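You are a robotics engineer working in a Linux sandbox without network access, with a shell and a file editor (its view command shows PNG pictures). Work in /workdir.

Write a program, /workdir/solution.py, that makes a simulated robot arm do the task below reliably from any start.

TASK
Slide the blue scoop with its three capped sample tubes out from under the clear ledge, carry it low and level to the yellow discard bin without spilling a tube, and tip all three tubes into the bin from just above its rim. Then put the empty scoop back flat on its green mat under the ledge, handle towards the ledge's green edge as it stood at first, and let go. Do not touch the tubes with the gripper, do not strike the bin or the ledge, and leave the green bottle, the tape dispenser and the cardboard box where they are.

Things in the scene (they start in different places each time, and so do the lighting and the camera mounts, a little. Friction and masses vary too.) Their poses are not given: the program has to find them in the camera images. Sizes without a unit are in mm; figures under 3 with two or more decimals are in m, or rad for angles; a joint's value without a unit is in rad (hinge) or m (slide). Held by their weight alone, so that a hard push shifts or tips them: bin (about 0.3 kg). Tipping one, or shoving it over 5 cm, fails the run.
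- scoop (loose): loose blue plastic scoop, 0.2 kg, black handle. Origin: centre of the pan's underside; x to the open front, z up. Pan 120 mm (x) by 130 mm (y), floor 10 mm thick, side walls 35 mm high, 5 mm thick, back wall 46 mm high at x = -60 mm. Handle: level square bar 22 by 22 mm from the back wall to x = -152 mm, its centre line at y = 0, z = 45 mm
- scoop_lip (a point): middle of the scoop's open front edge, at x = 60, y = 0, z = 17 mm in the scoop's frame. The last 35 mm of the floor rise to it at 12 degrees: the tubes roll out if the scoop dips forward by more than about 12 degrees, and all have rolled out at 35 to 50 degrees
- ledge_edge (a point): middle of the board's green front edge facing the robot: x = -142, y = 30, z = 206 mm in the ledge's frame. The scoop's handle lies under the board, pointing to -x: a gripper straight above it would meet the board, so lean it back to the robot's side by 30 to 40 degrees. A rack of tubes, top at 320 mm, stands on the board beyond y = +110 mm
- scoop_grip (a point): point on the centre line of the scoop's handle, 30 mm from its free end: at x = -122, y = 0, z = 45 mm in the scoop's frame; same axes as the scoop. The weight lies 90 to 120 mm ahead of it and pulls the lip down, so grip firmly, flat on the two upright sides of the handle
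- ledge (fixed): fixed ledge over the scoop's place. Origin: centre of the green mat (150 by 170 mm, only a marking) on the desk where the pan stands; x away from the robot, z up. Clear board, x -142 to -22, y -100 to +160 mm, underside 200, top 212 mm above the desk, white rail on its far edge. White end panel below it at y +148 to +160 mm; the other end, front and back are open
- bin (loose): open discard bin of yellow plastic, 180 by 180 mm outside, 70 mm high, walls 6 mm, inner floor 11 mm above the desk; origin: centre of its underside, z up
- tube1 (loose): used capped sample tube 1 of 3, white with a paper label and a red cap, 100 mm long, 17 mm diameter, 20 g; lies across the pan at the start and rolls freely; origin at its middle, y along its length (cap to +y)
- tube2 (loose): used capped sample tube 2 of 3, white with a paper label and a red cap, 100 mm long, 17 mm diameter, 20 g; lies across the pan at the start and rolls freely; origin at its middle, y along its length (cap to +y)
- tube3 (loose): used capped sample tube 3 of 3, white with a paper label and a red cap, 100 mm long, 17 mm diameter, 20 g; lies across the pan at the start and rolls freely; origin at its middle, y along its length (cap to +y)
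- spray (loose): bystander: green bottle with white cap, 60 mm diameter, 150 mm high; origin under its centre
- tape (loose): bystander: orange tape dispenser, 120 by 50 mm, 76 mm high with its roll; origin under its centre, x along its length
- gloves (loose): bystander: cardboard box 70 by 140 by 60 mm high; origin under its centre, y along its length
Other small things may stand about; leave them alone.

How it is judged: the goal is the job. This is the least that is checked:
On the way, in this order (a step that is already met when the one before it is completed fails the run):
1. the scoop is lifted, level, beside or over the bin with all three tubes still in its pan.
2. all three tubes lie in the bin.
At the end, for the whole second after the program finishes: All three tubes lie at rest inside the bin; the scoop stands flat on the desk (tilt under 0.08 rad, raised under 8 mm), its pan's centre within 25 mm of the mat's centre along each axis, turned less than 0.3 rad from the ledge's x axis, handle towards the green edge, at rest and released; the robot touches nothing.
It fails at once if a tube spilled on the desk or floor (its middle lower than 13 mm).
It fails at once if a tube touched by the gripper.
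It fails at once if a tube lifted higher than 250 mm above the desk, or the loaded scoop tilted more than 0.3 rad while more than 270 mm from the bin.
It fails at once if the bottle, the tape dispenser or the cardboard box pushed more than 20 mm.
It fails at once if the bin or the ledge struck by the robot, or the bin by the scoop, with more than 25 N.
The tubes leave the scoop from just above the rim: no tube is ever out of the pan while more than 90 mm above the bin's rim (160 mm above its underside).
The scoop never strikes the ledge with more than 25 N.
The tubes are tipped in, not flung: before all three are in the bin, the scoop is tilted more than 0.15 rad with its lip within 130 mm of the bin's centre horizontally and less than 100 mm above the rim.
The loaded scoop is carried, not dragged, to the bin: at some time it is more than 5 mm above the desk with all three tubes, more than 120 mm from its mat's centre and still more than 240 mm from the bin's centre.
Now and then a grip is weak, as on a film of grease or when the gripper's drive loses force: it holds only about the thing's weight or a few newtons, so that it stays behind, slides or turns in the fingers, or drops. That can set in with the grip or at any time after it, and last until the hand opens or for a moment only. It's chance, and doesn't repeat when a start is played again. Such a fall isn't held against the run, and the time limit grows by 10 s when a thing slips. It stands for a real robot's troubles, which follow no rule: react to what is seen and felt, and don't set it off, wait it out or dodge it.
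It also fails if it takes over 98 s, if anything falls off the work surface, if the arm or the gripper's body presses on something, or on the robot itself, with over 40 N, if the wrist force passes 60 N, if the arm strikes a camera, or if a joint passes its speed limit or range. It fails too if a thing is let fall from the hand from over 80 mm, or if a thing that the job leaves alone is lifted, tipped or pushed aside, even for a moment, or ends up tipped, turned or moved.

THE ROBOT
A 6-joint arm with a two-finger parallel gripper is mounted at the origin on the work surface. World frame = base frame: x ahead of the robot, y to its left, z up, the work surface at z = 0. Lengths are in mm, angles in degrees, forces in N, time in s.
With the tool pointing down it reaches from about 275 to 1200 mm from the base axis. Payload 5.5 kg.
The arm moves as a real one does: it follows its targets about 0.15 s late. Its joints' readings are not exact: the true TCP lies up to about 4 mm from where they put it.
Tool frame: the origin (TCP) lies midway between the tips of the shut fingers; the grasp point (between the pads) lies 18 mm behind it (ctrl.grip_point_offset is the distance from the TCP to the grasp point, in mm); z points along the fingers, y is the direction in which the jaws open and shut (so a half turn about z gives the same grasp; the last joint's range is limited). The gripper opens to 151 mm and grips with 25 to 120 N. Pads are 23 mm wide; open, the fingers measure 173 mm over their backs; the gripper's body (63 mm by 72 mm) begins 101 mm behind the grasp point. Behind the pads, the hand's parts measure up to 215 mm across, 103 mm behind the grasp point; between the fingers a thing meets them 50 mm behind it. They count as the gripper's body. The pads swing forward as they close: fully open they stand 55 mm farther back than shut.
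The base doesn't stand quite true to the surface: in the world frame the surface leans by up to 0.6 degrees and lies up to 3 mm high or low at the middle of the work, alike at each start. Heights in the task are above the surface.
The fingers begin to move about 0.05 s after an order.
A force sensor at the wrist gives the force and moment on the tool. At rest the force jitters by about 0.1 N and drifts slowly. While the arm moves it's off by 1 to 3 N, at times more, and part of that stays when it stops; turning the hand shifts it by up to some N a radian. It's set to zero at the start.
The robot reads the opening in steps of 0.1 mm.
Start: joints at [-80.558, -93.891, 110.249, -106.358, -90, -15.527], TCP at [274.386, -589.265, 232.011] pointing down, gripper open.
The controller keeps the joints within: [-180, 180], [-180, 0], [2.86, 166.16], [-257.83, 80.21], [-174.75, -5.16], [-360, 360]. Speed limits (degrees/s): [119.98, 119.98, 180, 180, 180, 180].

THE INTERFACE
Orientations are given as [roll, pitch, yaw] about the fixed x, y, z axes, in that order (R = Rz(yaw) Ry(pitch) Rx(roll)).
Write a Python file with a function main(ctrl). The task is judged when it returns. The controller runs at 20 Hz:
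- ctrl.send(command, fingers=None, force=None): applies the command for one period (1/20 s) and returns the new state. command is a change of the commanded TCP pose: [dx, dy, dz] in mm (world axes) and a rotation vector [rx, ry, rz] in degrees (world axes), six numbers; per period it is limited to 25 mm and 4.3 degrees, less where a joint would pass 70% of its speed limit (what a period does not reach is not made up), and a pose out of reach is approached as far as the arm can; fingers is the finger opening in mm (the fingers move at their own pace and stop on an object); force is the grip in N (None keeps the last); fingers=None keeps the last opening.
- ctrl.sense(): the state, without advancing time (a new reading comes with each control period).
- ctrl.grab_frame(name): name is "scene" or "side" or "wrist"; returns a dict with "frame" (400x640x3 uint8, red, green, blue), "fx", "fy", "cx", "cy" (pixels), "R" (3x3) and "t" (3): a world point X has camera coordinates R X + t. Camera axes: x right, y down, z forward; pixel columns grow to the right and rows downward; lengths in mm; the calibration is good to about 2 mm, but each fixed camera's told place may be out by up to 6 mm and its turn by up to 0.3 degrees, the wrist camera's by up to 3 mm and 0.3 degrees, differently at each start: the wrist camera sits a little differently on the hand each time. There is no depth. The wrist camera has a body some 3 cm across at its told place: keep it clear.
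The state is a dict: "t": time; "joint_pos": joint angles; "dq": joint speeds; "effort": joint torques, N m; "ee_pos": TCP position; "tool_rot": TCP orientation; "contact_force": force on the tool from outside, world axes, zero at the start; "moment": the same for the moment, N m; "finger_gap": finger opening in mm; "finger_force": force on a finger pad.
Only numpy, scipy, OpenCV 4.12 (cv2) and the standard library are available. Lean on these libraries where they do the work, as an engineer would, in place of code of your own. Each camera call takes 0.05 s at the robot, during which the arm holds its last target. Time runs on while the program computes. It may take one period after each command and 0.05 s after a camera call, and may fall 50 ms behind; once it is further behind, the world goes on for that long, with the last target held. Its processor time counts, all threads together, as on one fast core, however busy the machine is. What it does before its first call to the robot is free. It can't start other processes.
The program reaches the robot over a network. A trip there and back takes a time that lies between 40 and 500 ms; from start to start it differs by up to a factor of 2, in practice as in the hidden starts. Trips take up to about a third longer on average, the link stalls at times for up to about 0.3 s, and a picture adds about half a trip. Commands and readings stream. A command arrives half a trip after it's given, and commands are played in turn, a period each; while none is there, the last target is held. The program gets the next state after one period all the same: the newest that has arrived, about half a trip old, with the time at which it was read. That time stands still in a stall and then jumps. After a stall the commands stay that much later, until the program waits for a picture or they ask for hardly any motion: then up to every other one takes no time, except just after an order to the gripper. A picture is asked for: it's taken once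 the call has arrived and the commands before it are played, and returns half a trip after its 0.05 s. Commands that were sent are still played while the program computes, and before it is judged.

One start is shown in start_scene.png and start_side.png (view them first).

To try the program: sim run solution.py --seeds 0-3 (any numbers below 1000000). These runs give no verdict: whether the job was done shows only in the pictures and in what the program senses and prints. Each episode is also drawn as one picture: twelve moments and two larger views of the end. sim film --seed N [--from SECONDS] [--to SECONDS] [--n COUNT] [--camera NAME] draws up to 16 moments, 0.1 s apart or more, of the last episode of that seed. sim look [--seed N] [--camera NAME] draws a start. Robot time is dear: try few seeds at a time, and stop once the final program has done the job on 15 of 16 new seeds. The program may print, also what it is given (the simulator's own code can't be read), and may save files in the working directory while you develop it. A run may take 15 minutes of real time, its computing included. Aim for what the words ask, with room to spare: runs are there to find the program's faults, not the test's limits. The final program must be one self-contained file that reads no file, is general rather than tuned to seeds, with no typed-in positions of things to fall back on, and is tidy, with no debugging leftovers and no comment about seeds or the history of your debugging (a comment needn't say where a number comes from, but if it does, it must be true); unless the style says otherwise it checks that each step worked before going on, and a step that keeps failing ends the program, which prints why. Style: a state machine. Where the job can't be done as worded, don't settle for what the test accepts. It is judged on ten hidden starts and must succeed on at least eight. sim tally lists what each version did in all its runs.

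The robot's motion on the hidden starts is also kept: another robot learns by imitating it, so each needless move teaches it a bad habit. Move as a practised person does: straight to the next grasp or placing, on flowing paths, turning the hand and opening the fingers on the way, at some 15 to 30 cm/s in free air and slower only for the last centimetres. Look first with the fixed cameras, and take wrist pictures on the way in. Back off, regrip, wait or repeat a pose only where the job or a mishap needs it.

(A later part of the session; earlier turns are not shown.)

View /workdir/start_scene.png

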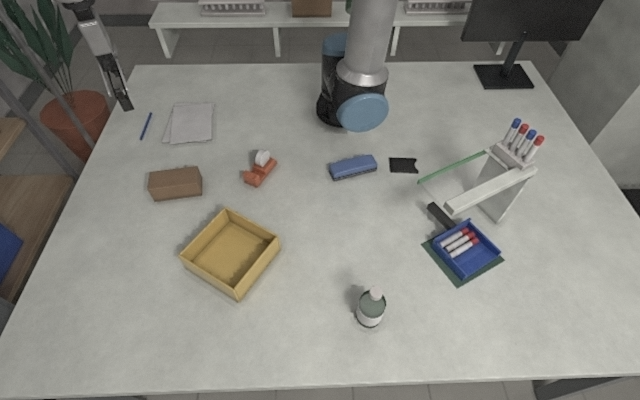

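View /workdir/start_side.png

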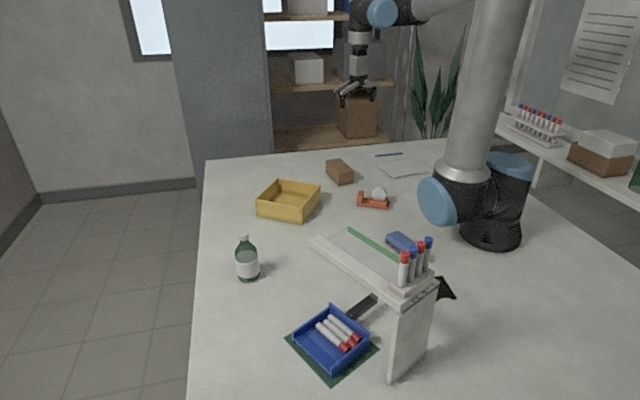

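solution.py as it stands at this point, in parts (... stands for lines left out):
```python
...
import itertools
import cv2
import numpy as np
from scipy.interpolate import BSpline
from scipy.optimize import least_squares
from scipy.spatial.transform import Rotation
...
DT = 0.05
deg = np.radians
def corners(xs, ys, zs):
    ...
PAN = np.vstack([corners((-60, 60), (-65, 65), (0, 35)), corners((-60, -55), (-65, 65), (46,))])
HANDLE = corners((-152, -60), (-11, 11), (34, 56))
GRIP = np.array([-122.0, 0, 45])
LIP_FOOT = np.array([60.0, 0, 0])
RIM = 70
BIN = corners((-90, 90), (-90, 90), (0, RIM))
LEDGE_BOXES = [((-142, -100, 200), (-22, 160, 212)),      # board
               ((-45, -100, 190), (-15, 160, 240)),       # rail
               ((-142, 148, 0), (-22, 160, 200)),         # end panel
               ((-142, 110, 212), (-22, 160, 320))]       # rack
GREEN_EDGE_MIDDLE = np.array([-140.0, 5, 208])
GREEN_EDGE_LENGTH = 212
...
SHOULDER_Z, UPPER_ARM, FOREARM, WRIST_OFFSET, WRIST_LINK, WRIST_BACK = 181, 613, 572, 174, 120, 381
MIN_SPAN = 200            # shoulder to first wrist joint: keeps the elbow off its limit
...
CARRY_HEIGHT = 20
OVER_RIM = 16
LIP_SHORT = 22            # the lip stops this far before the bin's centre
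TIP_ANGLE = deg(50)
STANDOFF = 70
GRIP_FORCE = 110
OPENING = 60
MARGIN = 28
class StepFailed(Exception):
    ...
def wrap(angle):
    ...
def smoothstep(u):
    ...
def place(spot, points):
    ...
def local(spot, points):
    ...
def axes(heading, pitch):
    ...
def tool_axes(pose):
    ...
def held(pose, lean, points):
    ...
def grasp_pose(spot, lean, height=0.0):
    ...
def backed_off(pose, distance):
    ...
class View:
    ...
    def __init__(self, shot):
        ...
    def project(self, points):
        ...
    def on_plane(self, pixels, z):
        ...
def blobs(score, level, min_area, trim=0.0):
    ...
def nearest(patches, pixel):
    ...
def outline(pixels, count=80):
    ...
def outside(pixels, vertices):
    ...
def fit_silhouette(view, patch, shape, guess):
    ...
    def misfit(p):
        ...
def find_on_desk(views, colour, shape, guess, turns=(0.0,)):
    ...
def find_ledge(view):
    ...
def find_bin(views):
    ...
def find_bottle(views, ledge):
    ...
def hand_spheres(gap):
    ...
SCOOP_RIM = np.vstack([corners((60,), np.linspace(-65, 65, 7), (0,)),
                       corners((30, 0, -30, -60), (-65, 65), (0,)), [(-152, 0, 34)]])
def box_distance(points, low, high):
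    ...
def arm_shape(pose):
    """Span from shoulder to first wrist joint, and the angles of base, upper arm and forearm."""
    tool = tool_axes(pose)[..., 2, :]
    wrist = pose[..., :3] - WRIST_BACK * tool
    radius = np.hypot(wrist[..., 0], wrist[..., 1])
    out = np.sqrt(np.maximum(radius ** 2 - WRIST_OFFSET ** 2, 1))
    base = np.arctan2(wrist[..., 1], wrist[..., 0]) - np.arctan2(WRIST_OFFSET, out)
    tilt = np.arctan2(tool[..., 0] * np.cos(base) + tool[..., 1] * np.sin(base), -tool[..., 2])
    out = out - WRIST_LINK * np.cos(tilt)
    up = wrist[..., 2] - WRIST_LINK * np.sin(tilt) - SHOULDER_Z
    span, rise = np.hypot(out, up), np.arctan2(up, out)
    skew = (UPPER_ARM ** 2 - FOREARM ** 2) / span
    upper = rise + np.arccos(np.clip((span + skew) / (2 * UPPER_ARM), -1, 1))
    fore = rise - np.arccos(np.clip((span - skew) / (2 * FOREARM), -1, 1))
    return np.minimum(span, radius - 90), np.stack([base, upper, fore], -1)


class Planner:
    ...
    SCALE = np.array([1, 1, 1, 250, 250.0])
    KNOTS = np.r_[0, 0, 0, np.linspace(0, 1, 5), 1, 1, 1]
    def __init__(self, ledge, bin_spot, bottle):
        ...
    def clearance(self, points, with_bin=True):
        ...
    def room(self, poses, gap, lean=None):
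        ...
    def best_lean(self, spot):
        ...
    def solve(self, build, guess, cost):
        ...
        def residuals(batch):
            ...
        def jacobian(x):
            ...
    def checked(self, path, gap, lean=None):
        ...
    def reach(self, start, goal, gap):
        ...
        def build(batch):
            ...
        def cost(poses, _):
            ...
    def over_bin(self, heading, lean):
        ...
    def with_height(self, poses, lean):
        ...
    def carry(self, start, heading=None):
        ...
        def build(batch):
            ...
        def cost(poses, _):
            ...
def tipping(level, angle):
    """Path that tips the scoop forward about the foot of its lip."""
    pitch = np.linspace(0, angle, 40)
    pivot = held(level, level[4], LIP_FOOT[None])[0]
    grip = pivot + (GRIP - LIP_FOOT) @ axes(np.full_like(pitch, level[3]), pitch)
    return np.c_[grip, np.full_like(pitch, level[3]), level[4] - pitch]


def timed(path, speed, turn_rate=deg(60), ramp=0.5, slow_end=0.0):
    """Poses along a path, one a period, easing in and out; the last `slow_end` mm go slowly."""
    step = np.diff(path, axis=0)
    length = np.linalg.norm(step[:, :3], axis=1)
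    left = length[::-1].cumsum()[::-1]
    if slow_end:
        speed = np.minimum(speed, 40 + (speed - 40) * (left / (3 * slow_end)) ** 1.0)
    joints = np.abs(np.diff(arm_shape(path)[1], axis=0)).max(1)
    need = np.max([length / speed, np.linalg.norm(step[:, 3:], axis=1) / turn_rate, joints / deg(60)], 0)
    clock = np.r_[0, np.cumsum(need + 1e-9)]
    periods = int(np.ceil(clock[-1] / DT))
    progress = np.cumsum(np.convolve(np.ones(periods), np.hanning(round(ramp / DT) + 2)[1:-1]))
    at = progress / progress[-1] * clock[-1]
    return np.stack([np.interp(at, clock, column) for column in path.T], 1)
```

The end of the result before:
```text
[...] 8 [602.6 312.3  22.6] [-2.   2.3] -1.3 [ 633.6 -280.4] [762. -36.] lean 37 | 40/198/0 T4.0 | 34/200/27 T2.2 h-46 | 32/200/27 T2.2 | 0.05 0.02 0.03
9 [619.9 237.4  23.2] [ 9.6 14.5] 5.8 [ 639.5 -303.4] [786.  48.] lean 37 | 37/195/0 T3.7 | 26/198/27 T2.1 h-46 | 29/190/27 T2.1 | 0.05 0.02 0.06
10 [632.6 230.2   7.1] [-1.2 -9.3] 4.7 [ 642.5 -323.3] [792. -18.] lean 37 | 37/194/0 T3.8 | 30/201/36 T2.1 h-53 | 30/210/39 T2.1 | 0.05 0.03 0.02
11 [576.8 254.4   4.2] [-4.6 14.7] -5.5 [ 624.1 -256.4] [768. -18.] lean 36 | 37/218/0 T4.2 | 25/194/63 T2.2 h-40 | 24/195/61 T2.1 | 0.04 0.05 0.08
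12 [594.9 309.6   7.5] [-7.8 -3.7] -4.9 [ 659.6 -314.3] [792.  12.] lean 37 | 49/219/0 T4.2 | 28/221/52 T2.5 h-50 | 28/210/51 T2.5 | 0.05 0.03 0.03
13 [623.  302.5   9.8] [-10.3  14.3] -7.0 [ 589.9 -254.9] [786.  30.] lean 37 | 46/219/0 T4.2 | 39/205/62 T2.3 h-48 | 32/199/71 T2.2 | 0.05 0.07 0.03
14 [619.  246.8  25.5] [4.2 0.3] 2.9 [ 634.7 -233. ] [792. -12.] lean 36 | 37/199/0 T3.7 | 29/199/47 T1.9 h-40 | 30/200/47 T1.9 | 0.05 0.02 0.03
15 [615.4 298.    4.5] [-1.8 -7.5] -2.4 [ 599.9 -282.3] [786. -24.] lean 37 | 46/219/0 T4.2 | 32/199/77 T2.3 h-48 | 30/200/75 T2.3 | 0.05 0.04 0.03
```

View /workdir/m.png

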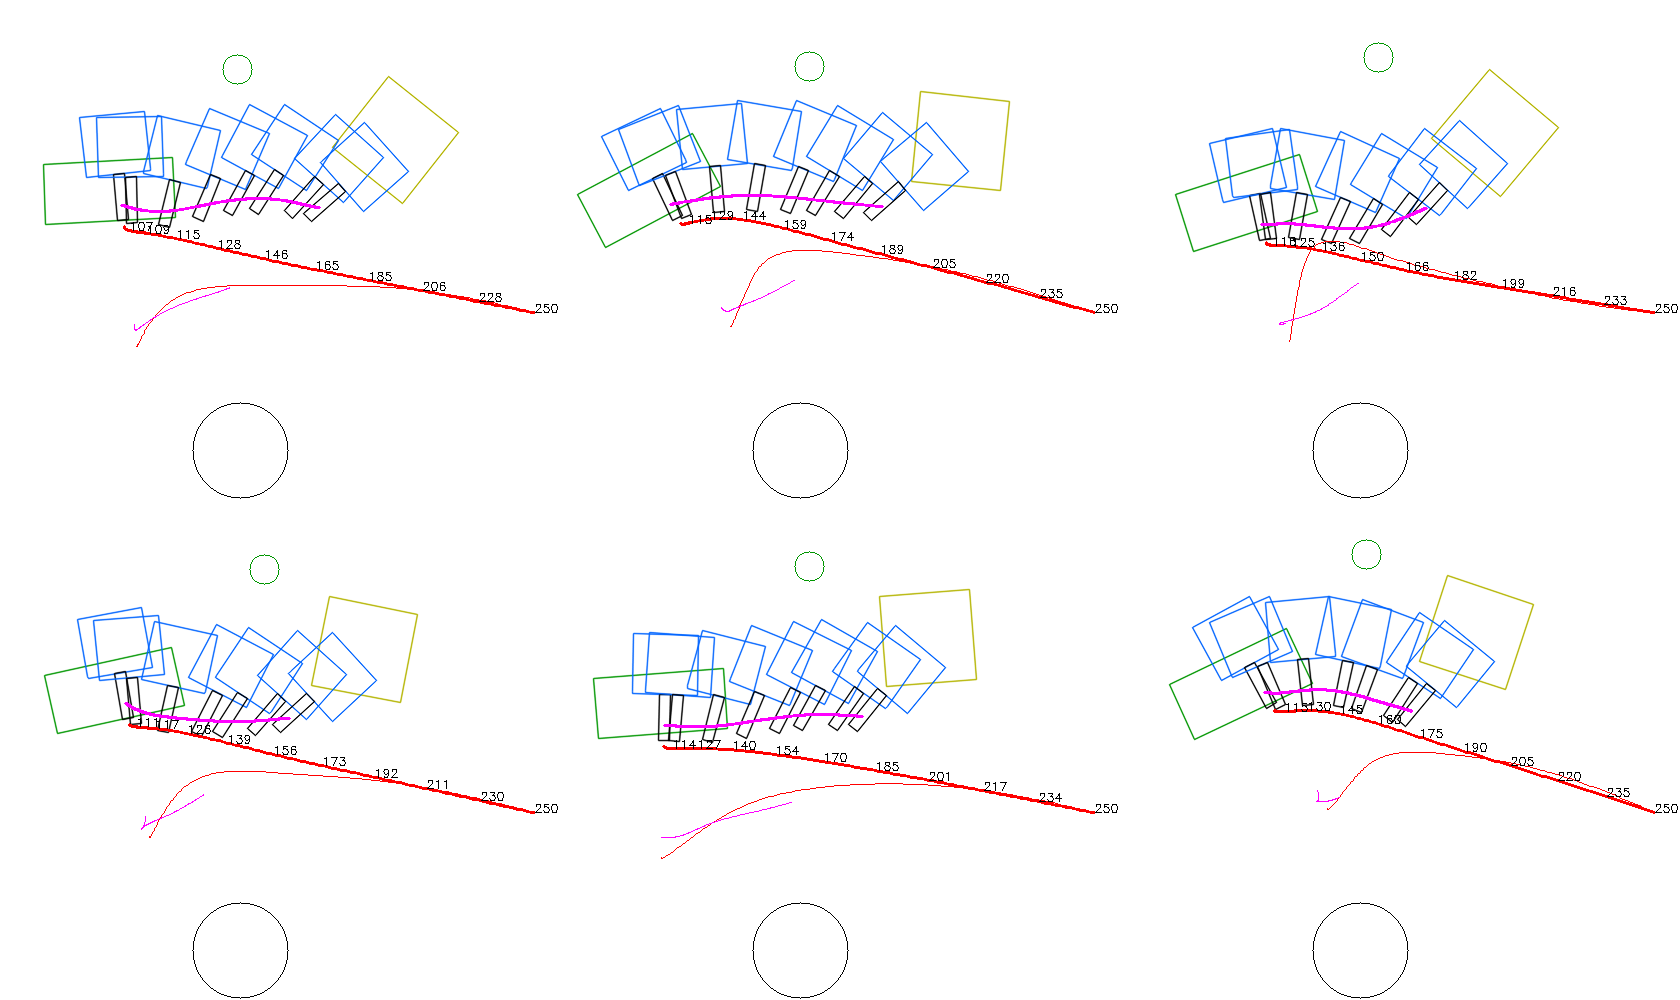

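```bash
cd /workdir; python3 - <<'E'
s=open('solution.py').read()
s=s.replace("np.minimum(span, radius - 90)","np.minimum(span, radius - 70)")
s=s.replace('''def timed(path, speed, turn_rate=deg(60), ramp=0.5, slow_end=0.0):
    """Poses along a path, one a period, easing in and out; the last `slow_end` mm go slowly."""
    step = np.diff(path, axis=0)
    length = np.linalg.norm(step[:, :3], axis=1)
''','''def timed(path, speed, lean=None, turn_rate=deg(60), ramp=0.5, slow_end=0.0):
    """Poses along a path, one a period, easing in and out; the last `slow_end` mm go slowly.

    The speed is that of the grasp point or, with `lean`, of the pan in the hand."""
    step = np.diff(path, axis=0)
    points = path[:, :3] if lean is None else held(path, lean, np.zeros((1, 3)))[:, 0]
    length = np.linalg.norm(np.diff(points, axis=0), axis=1)
''').replace("(left / (3 * slow_end)) ** 1.0","left / (3 * slow_end)")
open('solution.py','w').write(s)
E
cat > logw.py <<'E'

import pickle as _p, time as _t
class _Log:
    def __init__(s,c): s.c=c; s.rows=[]; s.pics=[]; s.grip_point_offset=c.grip_point_offset; s.MotionError=c.MotionError; s.tag=''
    def send(s,cmd,fingers=None,force=None):
        r=s.c.send(cmd,fingers=fingers,force=force); s.rows.append((s.tag,np.array(cmd),fingers,force,r)); return r
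    def sense(s): return s.c.sense()
    def grab_frame(s,n):
        f=s.c.grab_frame(n); s.pics.append((n,len(s.rows),s.c.sense(),f)); return f
    def save(s):
        f='data/run_%d_%d.pkl'%(_t.time_ns()//1000%10**9,abs(s.pics[0][3]['t'][0])*1000); _p.dump((s.rows,s.pics),open(f,'wb')); print('LOG',f)
E
cat > ex1.py <<'E'
def main(c0):
    c=_Log(c0)
    try: go(c)
    finally: c.save()
def go(c):
    st=c.sense(); R=Rotation.from_euler('xyz',st['tool_rot'],degrees=True).as_matrix()
    cur=[st['ee_pos'].copy(),R]
    q0=np.r_[st['ee_pos']-18*R[:,2],np.arctan2(-R[0,1],R[1,1]),0]
    def run(ps,tag,f=None,F=None):
        c.tag=tag
        for q in ps:
            R=tool_axes(q).T; p=q[:3]+18*R[:,2]
            c.send(np.r_[p-cur[0],Rotation.from_matrix(R@cur[1].T).as_rotvec(degrees=True)],f,F); cur[:]=p,R; f=F=None
    V=[View(c.grab_frame(n)) for n in('scene','side')]
    L=find_ledge(V[0]); S=find_on_desk(V,'blue',PAN,L); B=find_bin(V); b=find_bottle(V,L)
    P=Planner(L,B,b); lean=P.best_lean(S); g=grasp_pose(S,lean); so=backed_off(g,STANDOFF)
    print(L,S,B,lean)
    run(timed(P.reach(q0,so,110),280),'reach',110); c.grab_frame('wrist')
    run([so]*20,'narrow',60); c.grab_frame('wrist')
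    run(timed(np.linspace(so,g,30),150,slow_end=15),'in'); run([g]*3,'w'); c.grab_frame('wrist')
    run([g]*25,'close',0,GRIP_FORCE); c.grab_frame('wrist')
    cp=P.carry(g); run(timed(cp,200,lean),'carry'); run([cp[-1]]*10,'w')
    for n in('wrist','scene','side'): c.grab_frame(n)
    tp=tipping(cp[-1],TIP_ANGLE); run(timed(tp,200,turn_rate=deg(35)),'tip'); run([tp[-1]]*10,'w')
    for n in('wrist','scene','side'): c.grab_frame(n)
    cb=P.carry(grasp_pose(L,lean),cp[-1,3])[::-1]
    run(timed(tp[::-1],200),'untip'); run(timed(cb,220,lean,slow_end=15),'back'); run([cb[-1]]*6,'w'); c.grab_frame('wrist')
    run([cb[-1]]*15,'open',60); run(timed(np.linspace(cb[-1],backed_off(cb[-1],70),20),150),'out')
    for n in('wrist','scene','side'): c.grab_frame(n)
E
cat solution.py logw.py ex1.py > dev.py; sim run dev.py --seeds 1
```

```text
seed 1: ran (26.72 s, 0.17 s of it while the program computed)
  peaks (forces smoothed over 0.04 s; joint_speed as a share of its limit): {'wrist_N': 8.63, 'joint_speed': 0.54}
  printed:
    [6.05649049e+02 3.14426938e+02 4.85900335e-01] [6.01200492e+02 3.11570960e+02 4.54094605e-01] [ 617.46489065 -321.15869789    1.46958019] 0.6457718232379019
    LOG data/run_453420472_43105.pkl
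seed 1 drawn, picture: /workdir/pics/film_19_1.png
1 run
```

View /workdir/pics/film_19_1.png

```bash
cd /workdir; python3 -c "import matplotlib; print(matplotlib.__version__)"; cat > show.py <<'E'
import pickle,sys,cv2,numpy as np
rows,pics=pickle.load(open(sys.argv[1],'rb'))
ims=[p[3]['frame'][...,::-1].copy() for p in pics[2:]]
for im,p in zip(ims,pics[2:]): cv2.putText(im,'%s %.1f'%(p[0],p[2]['t']),(5,20),0,.7,(0,255,255),2)
while len(ims)%3: ims.append(ims[0]*0)
cv2.imwrite('m.png',np.vstack([np.hstack(ims[i:i+3]) for i in range(0,len(ims),3)]))
E
python3 show.py data/run_453420472_43105.pkl
python3 - <<'E'
import pickle,numpy as np
np.set_printoptions(precision=2,suppress=True,linewidth=200)
rows,pics=pickle.load(open('/workdir/data/run_453420472_43105.pkl','rb'))
for i,(tag,cmd,f,F,r) in enumerate(rows):
    if i%3==0 or tag=='close': print(i,tag,'%.2f'%r['t'],r['ee_pos'].round(),'F',r['contact_force'],'M',r['moment'],'%.1f %.1f'%(r['finger_gap'],r['finger_force']),'%.0f'%r['joint_pos'][2])
E
```

View /workdir/m.png

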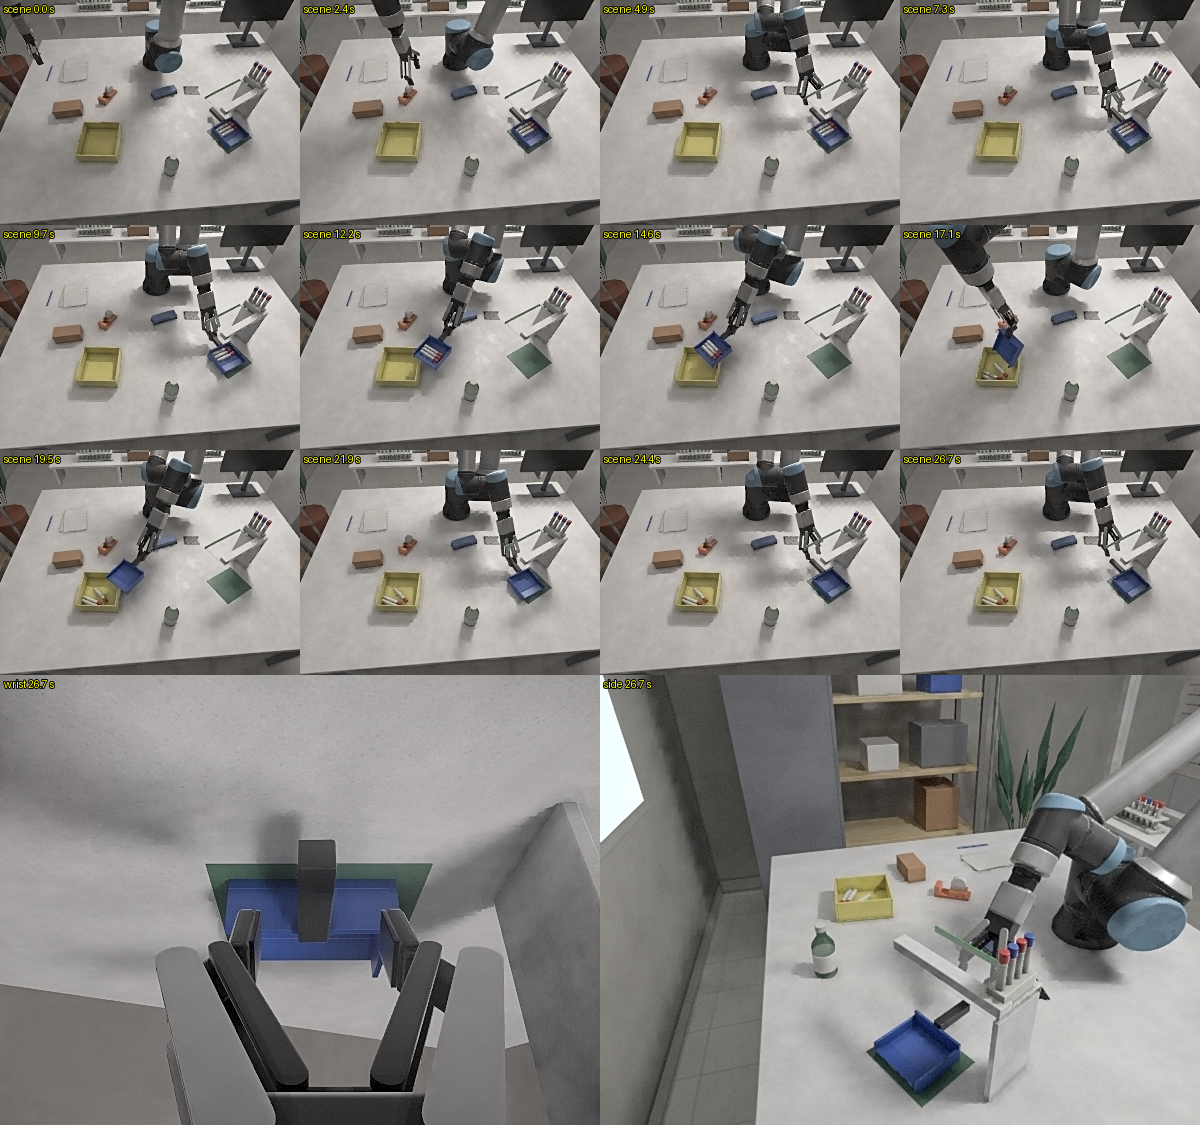

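```text
0 reach 0.59 [ 274. -589.  232.] F [-0.13 -0.09 -0.02] M [-0.  0. -0.] 150.8 0.0 110
3 reach 0.73 [ 274. -589.  232.] F [-0.03  0.06  0.  ] M [ 0. -0. -0.] 150.8 0.0 110
6 reach 0.90 [ 275. -588.  232.] F [-0.14 -0.08  0.1 ] M [-0.07  0.03 -0.  ] 136.5 0.0 110
9 reach 1.02 [ 276. -584.  231.] F [-0.71 -1.31  0.27] M [-0.23  0.06 -0.  ] 117.2 0.0 111
12 reach 1.21 [ 282. -557.  228.] F [-0.16 -0.85 -0.71] M [-0.22  0.03  0.  ] 109.9 0.0 112
15 reach 1.36 [ 291. -520.  223.] F [ 0.12 -0.17  0.37] M [-0.14 -0.02 -0.01] 109.9 0.0 114
18 reach 1.47 [ 298. -491.  219.] F [ 0.32  0.46 -1.01] M [-0.15 -0.04  0.  ] 109.9 0.0 116
21 reach 1.63 [ 308. -446.  213.] F [-1.1   0.53 -0.85] M [-0.21 -0.04 -0.01] 109.9 0.0 118
24 reach 1.81 [ 320. -398.  207.] F [-1.23  0.51  0.45] M [-0.28 -0.03 -0.02] 109.9 0.0 121
27 reach 1.94 [ 328. -362.  202.] F [ 0.6   0.66 -0.56] M [-0.34  0.   -0.01] 109.9 0.0 123
30 reach 2.12 [ 339. -314.  195.] F [-1.51 -0.4  -0.81] M [-0.42  0.03 -0.01] 109.9 0.0 125
33 reach 2.22 [ 346. -287.  191.] F [-0.38 -0.67 -1.13] M [-0.46  0.06 -0.01] 109.9 0.0 126
36 reach 2.41 [ 358. -235.  184.] F [-1.5  -1.04 -0.02] M [-0.54  0.12 -0.02] 109.9 0.0 129
39 reach 2.55 [ 367. -196.  179.] F [-1.7  -0.34 -1.12] M [-0.59  0.18 -0.01] 109.9 0.0 131
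42 reach 2.71 [ 378. -153.  173.] F [-1.83 -1.73 -0.16] M [-0.65  0.26 -0.02] 109.9 0.0 133
45 reach 2.86 [ 387. -113.  167.] F [-1.6  -0.42 -1.56] M [-0.7   0.34 -0.01] 109.9 0.0 135
48 reach 2.99 [396. -77. 161.] F [-3.19 -1.03 -1.09] M [-0.72  0.41 -0.01] 109.9 0.0 137
51 reach 3.17 [408. -32. 155.] F [-3.02 -0.94 -0.66] M [-0.8   0.52 -0.02] 109.9 0.0 139
54 reach 3.30 [416.   2. 149.] F [-3.23 -0.51 -1.33] M [-0.79  0.59 -0.02] 109.9 0.0 141
57 reach 3.45 [426.  42. 143.] F [-3.09 -0.1  -0.15] M [-0.78  0.68 -0.02] 109.9 0.0 143
60 reach 3.60 [435.  83. 135.] F [-3.03 -0.71 -2.36] M [-0.79  0.78 -0.01] 109.9 0.0 145
63 reach 3.77 [445. 127. 126.] F [-3.    0.6  -1.58] M [-0.78  0.93 -0.03] 109.9 0.0 148
66 reach 3.91 [451. 166. 117.] F [-4.75  0.06 -1.41] M [-0.81  1.13 -0.02] 109.9 0.0 152
69 reach 4.05 [456. 203. 106.] F [-4.    1.98 -1.42] M [-0.69  1.46  0.08] 109.9 0.0 156
72 narrow 4.52 [463. 244.  87.] F [-4.05  0.14 -2.37] M [-0.84  1.75  0.02] 109.9 0.0 161
75 narrow 4.65 [463. 244.  87.] F [-4.33 -0.15 -2.07] M [-0.85  1.74  0.  ] 109.9 0.0 161
78 narrow 4.82 [463. 244.  87.] F [-4.08  0.54 -2.56] M [-0.85  1.75  0.01] 91.7 0.0 161
81 narrow 4.97 [463. 244.  87.] F [-4.35  0.23 -2.51] M [-0.86  1.75  0.01] 67.7 0.0 161
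84 narrow 5.13 [463. 244.  87.] F [-4.16  0.29 -2.16] M [-0.86  1.76  0.  ] 60.0 0.0 161
87 narrow 5.28 [463. 244.  87.] F [-4.15  0.25 -1.86] M [-0.86  1.75  0.01] 60.0 0.0 161
90 narrow 5.42 [463. 244.  87.] F [-4.23  0.23 -2.21] M [-0.85  1.75  0.  ] 60.0 0.0 161
93 in 5.81 [463. 244.  87.] F [-4.53  0.16 -2.13] M [-0.86  1.76  0.  ] 60.0 0.0 161
96 in 6.01 [463. 244.  87.] F [-4.42  0.22 -2.21] M [-0.86  1.76  0.01] 60.0 0.0 161
99 in 6.15 [464. 244.  86.] F [-4.71  0.23 -1.81] M [-0.86  1.76  0.  ] 60.0 0.0 161
102 in 6.28 [466. 246.  83.] F [-5.03  0.31 -1.81] M [-0.85  1.76  0.01] 60.0 0.0 161
105 in 6.45 [475. 250.  71.] F [-3.96  0.26 -2.06] M [-0.86  1.75  0.  ] 60.0 0.0 161
108 in 6.61 [485. 255.  55.] F [-4.19  0.5  -2.83] M [-0.86  1.75 -0.  ] 60.0 0.0 161
111 in 6.76 [493. 258.  44.] F [-4.02  0.15 -1.92] M [-0.87  1.76  0.01] 60.0 0.0 161
114 in 6.91 [498. 261.  36.] F [-4.28  0.39 -2.66] M [-0.86  1.75  0.  ] 60.0 0.0 161
117 w 7.04 [500. 262.  32.] F [-3.69  0.47 -2.39] M [-0.86  1.75  0.01] 60.0 0.0 161
118 close 7.43 [501. 263.  31.] F [-4.29  0.17 -1.69] M [-0.86  1.77  0.  ] 60.0 0.0 161
119 close 7.48 [501. 263.  31.] F [-4.55  0.19 -1.91] M [-0.85  1.76  0.01] 60.0 0.0 161
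120 close 7.53 [501. 263.  31.] F [-4.43  0.13 -2.27] M [-0.86  1.75  0.  ] 60.0 0.0 161
121 close 7.58 [501. 263.  31.] F [-4.4   0.02 -1.9 ] M [-0.86  1.76  0.  ] 60.0 0.0 161
122 close 7.63 [501. 263.  31.] F [-4.36  0.34 -1.96] M [-0.86  1.75  0.  ] 59.4 0.0 161
123 close 7.69 [501. 263.  31.] F [-4.45  0.08 -2.2 ] M [-0.86  1.76  0.  ] 51.0 0.0 161
124 close 7.73 [501. 263.  31.] F [-4.38  0.28 -1.95] M [-0.86  1.75  0.01] 44.4 0.0 161
125 close 7.78 [501. 263.  31.] F [-4.47 -0.04 -2.13] M [-0.86  1.76  0.01] 36.4 0.0 161
126 close 7.83 [501. 263.  31.] F [-4.41  0.03 -2.05] M [-0.86  1.76  0.01] 28.3 0.0 161
127 close 7.87 [501. 263.  31.] F [-4.76  2.71 -0.93] M [-0.41  1.67  0.29] 23.1 0.1 161
128 close 7.88 [501. 263.  31.] F [-4.91  4.84  0.6 ] M [0.6  1.27 0.96] 20.7 28.6 161
129 close 7.98 [502. 263.  31.] F [-6.04 -0.59  2.8 ] M [-0.37  1.2   0.13] 17.4 111.5 161
130 close 8.03 [502. 263.  31.] F [-5.91 -0.2   2.53] M [-0.36  1.17  0.13] 17.4 111.5 161
131 close 8.08 [502. 263.  31.] F [-5.62 -0.45  2.74] M [-0.37  1.18  0.13] 17.4 111.5 161
132 close 8.14 [502. 263.  31.] F [-5.65 -0.3   2.63] M [-0.37  1.17  0.12] 17.4 111.5 161
133 close 8.19 [502. 263.  31.] F [-5.82 -0.12  2.54] M [-0.37  1.17  0.13] 17.4 111.5 161
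134 close 8.23 [502. 263.  31.] F [-5.59 -0.18  2.41] M [-0.36  1.18  0.12] 17.4 111.5 161
135 close 8.28 [502. 263.  31.] F [-5.74 -0.23  2.52] M [-0.37  1.18  0.12] 17.4 111.5 161
136 close 8.33 [502. 263.  31.] F [-5.64 -0.33  2.62] M [-0.37  1.18  0.13] 17.4 111.5 161
137 close 8.38 [502. 263.  31.] F [-5.86 -0.25  2.56] M [-0.37  1.18  0.13] 17.4 111.5 161
138 close 8.42 [502. 263.  31.] F [-5.68 -0.37  2.69] M [-0.37  1.17  0.13] 17.4 111.5 161
139 close 8.47 [502. 263.  31.] F [-5.6  -0.41  2.59] M [-0.36  1.18  0.13] 17.4 111.5 161
140 close 8.50 [502. 263.  31.] F [-5.38 -0.25  2.69] M [-0.36  1.17  0.13] 17.4 111.5 161
141 close 8.56 [502. 263.  31.] F [-5.75 -0.58  2.53] M [-0.37  1.18  0.13] 17.4 111.5 161
142 close 8.62 [502. 263.  31.] F [-5.43 -0.61  2.62] M [-0.37  1.18  0.13] 17.4 111.5 161
144 carry 9.08 [502. 263.  31.] F [-5.76 -0.26  2.58] M [-0.36  1.17  0.13] 17.4 111.5 161
147 carry 9.25 [502. 263.  31.] F [-3.96  0.59  1.15] M [-0.31  1.01  0.11] 17.4 111.5 161
150 carry 9.39 [501. 263.  32.] F [-4.38  0.33 -4.82] M [-1.1   2.27  0.03] 17.4 111.6 161
153 carry 9.53 [501. 260.  37.] F [-4.86  1.35 -5.85] M [-1.16  2.77  0.12] 17.4 111.6 160
156 carry 9.68 [504. 248.  46.] F [-3.88  0.73 -4.33] M [-1.02  2.65  0.08] 17.4 111.6 160
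159 carry 9.84 [507. 228.  50.] F [-4.35  0.59 -4.39] M [-0.9   2.79  0.02] 17.4 111.6 160
162 carry 10.00 [511. 206.  50.] F [-3.96  1.56 -5.33] M [-0.7   2.88  0.01] 17.4 111.6 161
165 carry 10.16 [514. 184.  50.] F [-4.93  0.96 -4.59] M [-0.46  2.93  0.01] 17.4 111.6 161
168 carry 10.28 [516. 166.  50.] F [-3.84  0.95 -4.89] M [-0.27  2.95  0.01] 17.4 111.6 161
171 carry 10.43 [518. 146.  50.] F [-4.8   1.9  -4.68] M [-0.06  2.96  0.02] 17.4 111.6 161
174 carry 10.60 [519. 121.  50.] F [-3.53  2.24 -5.64] M [0.19 2.96 0.01] 17.4 111.6 161
177 carry 10.75 [520.  99.  50.] F [-4.85  2.61 -5.76] M [0.4  2.96 0.03] 17.4 111.6 161
180 carry 10.91 [519.  76.  50.] F [-4.73  3.03 -4.87] M [0.62 2.92 0.03] 17.4 111.6 161
183 carry 11.03 [518.  58.  50.] F [-5.4   2.59 -5.05] M [0.77 2.88 0.01] 17.4 111.6 161
186 carry 11.19 [517.  33.  50.] F [-5.23  3.33 -4.56] M [0.98 2.81 0.03] 17.4 111.6 161
189 carry 11.34 [514.  10.  50.] F [-4.92  4.46 -4.97] M [1.17 2.76 0.02] 17.4 111.6 161
192 carry 11.49 [512. -12.  53.] F [-4.56  2.69 -7.5 ] M [ 1.34  2.92 -0.06] 17.4 111.6 161
195 carry 11.65 [510. -30.  68.] F [-4.76  2.61 -6.02] M [1.47 2.72 0.  ] 17.4 111.6 160
198 carry 11.80 [509. -44.  90.] F [-4.51  4.13 -5.13] M [1.56 2.55 0.06] 17.4 111.5 158
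201 carry 11.94 [507. -60. 109.] F [-4.15  3.64 -2.97] M [1.58 2.27 0.09] 17.4 111.6 157
204 carry 12.11 [504. -84. 115.] F [-4.29  4.34 -5.93] M [1.78 2.36 0.03] 17.4 111.7 156
207 carry 12.26 [ 501. -108.  116.] F [-4.41  4.96 -5.04] M [1.94 2.29 0.03] 17.4 111.7 156
210 carry 12.35 [ 499. -122.  116.] F [-3.79  3.89 -5.68] M [2.02 2.22 0.03] 17.4 111.7 155
213 carry 12.56 [ 496. -153.  116.] F [-3.67  3.75 -4.71] M [ 2.06  2.05 -0.05] 17.4 111.6 155
216 w 12.70 [ 494. -167.  116.] F [-4.32  3.68 -4.26] M [ 2.09  1.97 -0.07] 17.4 111.6 154
219 w 12.82 [ 493. -171.  116.] F [-4.13  4.38 -5.07] M [ 2.2   1.94 -0.02] 17.4 111.6 154
222 w 12.98 [ 493. -173.  116.] F [-3.69  4.43 -5.37] M [2.26 1.94 0.02] 17.4 111.6 154
225 tip 14.03 [ 493. -173.  116.] F [-3.8  4.8 -5.3] M [2.27 1.94 0.03] 17.4 111.6 154
228 tip 14.20 [ 493. -173.  116.] F [-3.83  4.72 -5.2 ] M [2.29 1.95 0.02] 17.4 111.6 154
231 tip 14.32 [ 493. -173.  116.] F [-4.38  4.97 -5.56] M [2.34 2.   0.03] 17.4 111.6 154
234 tip 14.52 [ 494. -174.  122.] F [-5.14  5.77 -6.2 ] M [2.34 2.   0.03] 17.2 111.6 152
237 tip 14.61 [ 495. -175.  129.] F [-4.15  5.3  -5.57] M [2.17 1.84 0.03] 17.2 111.6 150
240 tip 14.82 [ 500. -180.  148.] F [-3.73  4.05 -3.5 ] M [1.54 1.29 0.04] 17.2 111.6 144
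243 tip 14.96 [ 503. -184.  159.] F [-4.56  4.06 -4.84] M [1.56 1.34 0.03] 17.2 111.7 140
246 tip 15.10 [ 507. -189.  172.] F [-4.34  3.24 -2.51] M [0.98 0.75 0.09] 17.2 112.6 136
249 tip 15.25 [ 512. -196.  186.] F [-4.3   4.84 -3.78] M [1.   0.86 0.03] 17.2 113.7 131
252 tip 15.40 [ 519. -203.  198.] F [-3.39  4.26 -2.39] M [0.46 0.42 0.04] 17.2 113.7 126
255 tip 15.53 [ 525. -210.  208.] F [-4.04  4.73 -2.55] M [0.25 0.23 0.02] 17.2 113.8 121
258 tip 15.70 [ 533. -220.  220.] F [-4.14  3.05 -2.91] M [-0.1  -0.07  0.04] 17.2 113.8 115
261 tip 15.86 [ 541. -229.  229.] F [-3.65  2.95 -1.84] M [-0.53 -0.41  0.04] 17.2 113.8 110
264 w 15.97 [ 545. -234.  234.] F [-2.78  2.36 -1.41] M [-0.72 -0.57  0.03] 17.2 113.8 108
267 w 16.15 [ 547. -238.  236.] F [-2.86  3.08 -2.08] M [-0.71 -0.57  0.03] 17.2 113.8 106
270 w 16.31 [ 548. -238.  237.] F [-3.45  3.6  -1.97] M [-0.68 -0.53  0.03] 17.2 113.8 106
273 untip 17.44 [ 548. -238.  237.] F [-3.48  3.52 -1.93] M [-0.66 -0.53  0.03] 17.2 113.8 106
276 untip 17.59 [ 548. -238.  237.] F [-3.35  3.6  -1.95] M [-0.67 -0.54  0.03] 17.2 113.8 106
279 untip 17.73 [ 547. -237.  236.] F [-2.4   3.04 -1.87] M [-0.8  -0.64  0.04] 17.2 113.8 106
282 untip 17.84 [ 545. -234.  233.] F [-1.67  2.55 -1.44] M [-0.81 -0.64  0.02] 17.2 113.9 108
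285 untip 18.04 [ 533. -220.  219.] F [-2.71  3.88 -1.8 ] M [-0.19 -0.15  0.03] 17.2 114.0 116
288 untip 18.19 [ 521. -206.  202.] F [-2.9   4.21 -0.93] M [0.37 0.33 0.03] 17.2 114.0 124
291 untip 18.34 [ 512. -194.  182.] F [-3.05  5.01 -1.94] M [0.87 0.74 0.03] 17.2 114.0 132
294 untip 18.46 [ 506. -187.  164.] F [-4.31  4.28 -2.85] M [1.25 1.08 0.02] 17.2 114.0 138
297 untip 18.63 [ 499. -178.  136.] F [-4.51  5.53 -5.42] M [1.98 1.66 0.04] 17.2 114.1 147
300 back 18.78 [ 495. -174.  122.] F [-5.71  5.95 -5.29] M [2.18 1.85 0.03] 17.2 114.0 152
303 back 18.95 [ 493. -173.  117.] F [-3.9   4.4  -5.17] M [2.14 1.83 0.03] 17.2 114.0 154
306 back 19.10 [ 493. -172.  116.] F [-3.89  3.94 -4.69] M [ 2.01  1.8  -0.02] 17.2 114.0 154
309 back 19.23 [ 494. -165.  116.] F [-3.25  2.75 -4.64] M [ 1.9   1.82 -0.07] 17.2 114.0 154
312 back 19.40 [ 496. -145.  116.] F [-3.63  2.81 -4.74] M [ 1.9   1.93 -0.02] 17.2 114.0 155
315 back 19.51 [ 498. -127.  116.] F [-4.03  4.5  -4.68] M [1.88 2.02 0.01] 17.2 114.0 155
318 back 19.68 [501. -98. 116.] F [-5.73  3.06 -3.82] M [1.74 2.16 0.03] 17.2 114.0 156
321 back 19.83 [505. -71. 114.] F [-3.84  4.03 -2.6 ] M [1.55 2.06 0.09] 17.2 114.0 156
324 back 20.00 [508. -49.  95.] F [-4.83  3.95 -4.  ] M [1.47 2.29 0.06] 17.2 114.0 158
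327 back 20.14 [510. -33.  72.] F [-5.04  3.45 -4.5 ] M [ 1.34  2.47 -0.02] 17.2 114.0 159
330 back 20.29 [512. -13.  54.] F [-4.52  3.43 -6.34] M [ 1.26  2.62 -0.02] 17.2 114.0 161
333 back 20.44 [514.  11.  51.] F [-3.84  3.66 -5.48] M [1.08 2.58 0.02] 17.2 114.0 161
336 back 20.57 [517.  32.  50.] F [-4.87  2.29 -4.74] M [0.92 2.61 0.02] 17.2 114.0 161
339 back 20.74 [519.  61.  50.] F [-5.21  2.24 -4.67] M [0.69 2.68 0.03] 17.2 114.0 161
342 back 20.87 [520.  81.  50.] F [-5.2   1.4  -5.08] M [0.52 2.71 0.02] 17.2 114.0 161
345 back 21.00 [521. 102.  50.] F [-4.86  2.79 -4.64] M [0.32 2.73 0.02] 17.2 114.0 161
348 back 21.18 [521. 131.  50.] F [-5.05  1.91 -5.68] M [0.05 2.75 0.02] 17.2 114.0 161
351 back 21.34 [519. 156.  50.] F [-4.7   1.52 -4.71] M [-0.2   2.74  0.02] 17.2 114.0 161
354 back 21.48 [518. 178.  50.] F [-4.68  1.29 -5.35] M [-0.42  2.73  0.02] 17.2 114.0 161
357 back 21.62 [515. 200.  50.] F [-5.19 -0.01 -5.15] M [-0.65  2.69  0.02] 17.2 114.0 161
360 back 21.76 [513. 220.  50.] F [-4.1   0.49 -4.05] M [-0.85  2.6   0.01] 17.2 114.0 160
363 back 21.93 [510. 243.  48.] F [-4.78  0.36 -4.51] M [-0.98  2.48  0.1 ] 17.2 114.0 160
366 back 22.09 [508. 257.  40.] F [-3.89  0.54 -2.13] M [-1.    1.61 -0.13] 17.2 114.2 160
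369 w 22.23 [508. 261.  35.] F [-4.17 -1.36  2.78] M [-0.49 -0.04 -0.47] 17.2 114.1 160
372 w 22.38 [508. 262.  32.] F [-5.45 -2.01  5.62] M [-0.15 -0.7  -0.48] 17.2 114.2 160
375 open 22.80 [508. 262.  32.] F [-5.49 -1.73  6.07] M [-0.06 -0.65 -0.56] 17.2 114.5 160
378 open 22.98 [508. 263.  32.] F [-2.78  0.42  0.03] M [-0.57  0.85 -0.11] 21.2 23.8 160
381 open 23.12 [507. 263.  31.] F [-4.39  0.6  -1.52] M [-0.92  1.75 -0.  ] 43.5 0.0 160
384 open 23.25 [507. 262.  31.] F [-4.41  0.53 -1.45] M [-0.9   1.73  0.01] 59.9 0.0 160
387 open 23.42 [507. 263.  31.] F [-4.34  0.69 -1.48] M [-0.91  1.74 -0.  ] 60.0 0.0 160
390 out 23.56 [507. 262.  31.] F [-4.5   0.74 -1.54] M [-0.91  1.74 -0.01] 60.0 0.0 160
393 out 23.72 [507. 262.  31.] F [-4.47  0.63 -1.68] M [-0.91  1.73 -0.  ] 60.0 0.0 160
396 out 23.84 [507. 262.  31.] F [-4.04  0.35 -1.92] M [-0.91  1.74  0.01] 60.0 0.0 160
399 out 24.00 [504. 261.  35.] F [-3.85  1.53 -2.03] M [-0.86  1.71  0.03] 60.0 0.0 160
402 out 24.16 [497. 257.  46.] F [-4.31  0.58 -1.74] M [-0.91  1.73  0.  ] 60.0 0.0 160
405 out 24.30 [487. 252.  61.] F [-3.54 -0.23 -1.82] M [-0.91  1.72  0.  ] 60.0 0.0 161
Traceback (most recent call last):
  File "<string>", line 1, in <module>
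    import matplotlib; print(matplotlib.__version__)
    ^^^^^^^^^^^^^^^^^
ModuleNotFoundError: No module named 'matplotlib'
```

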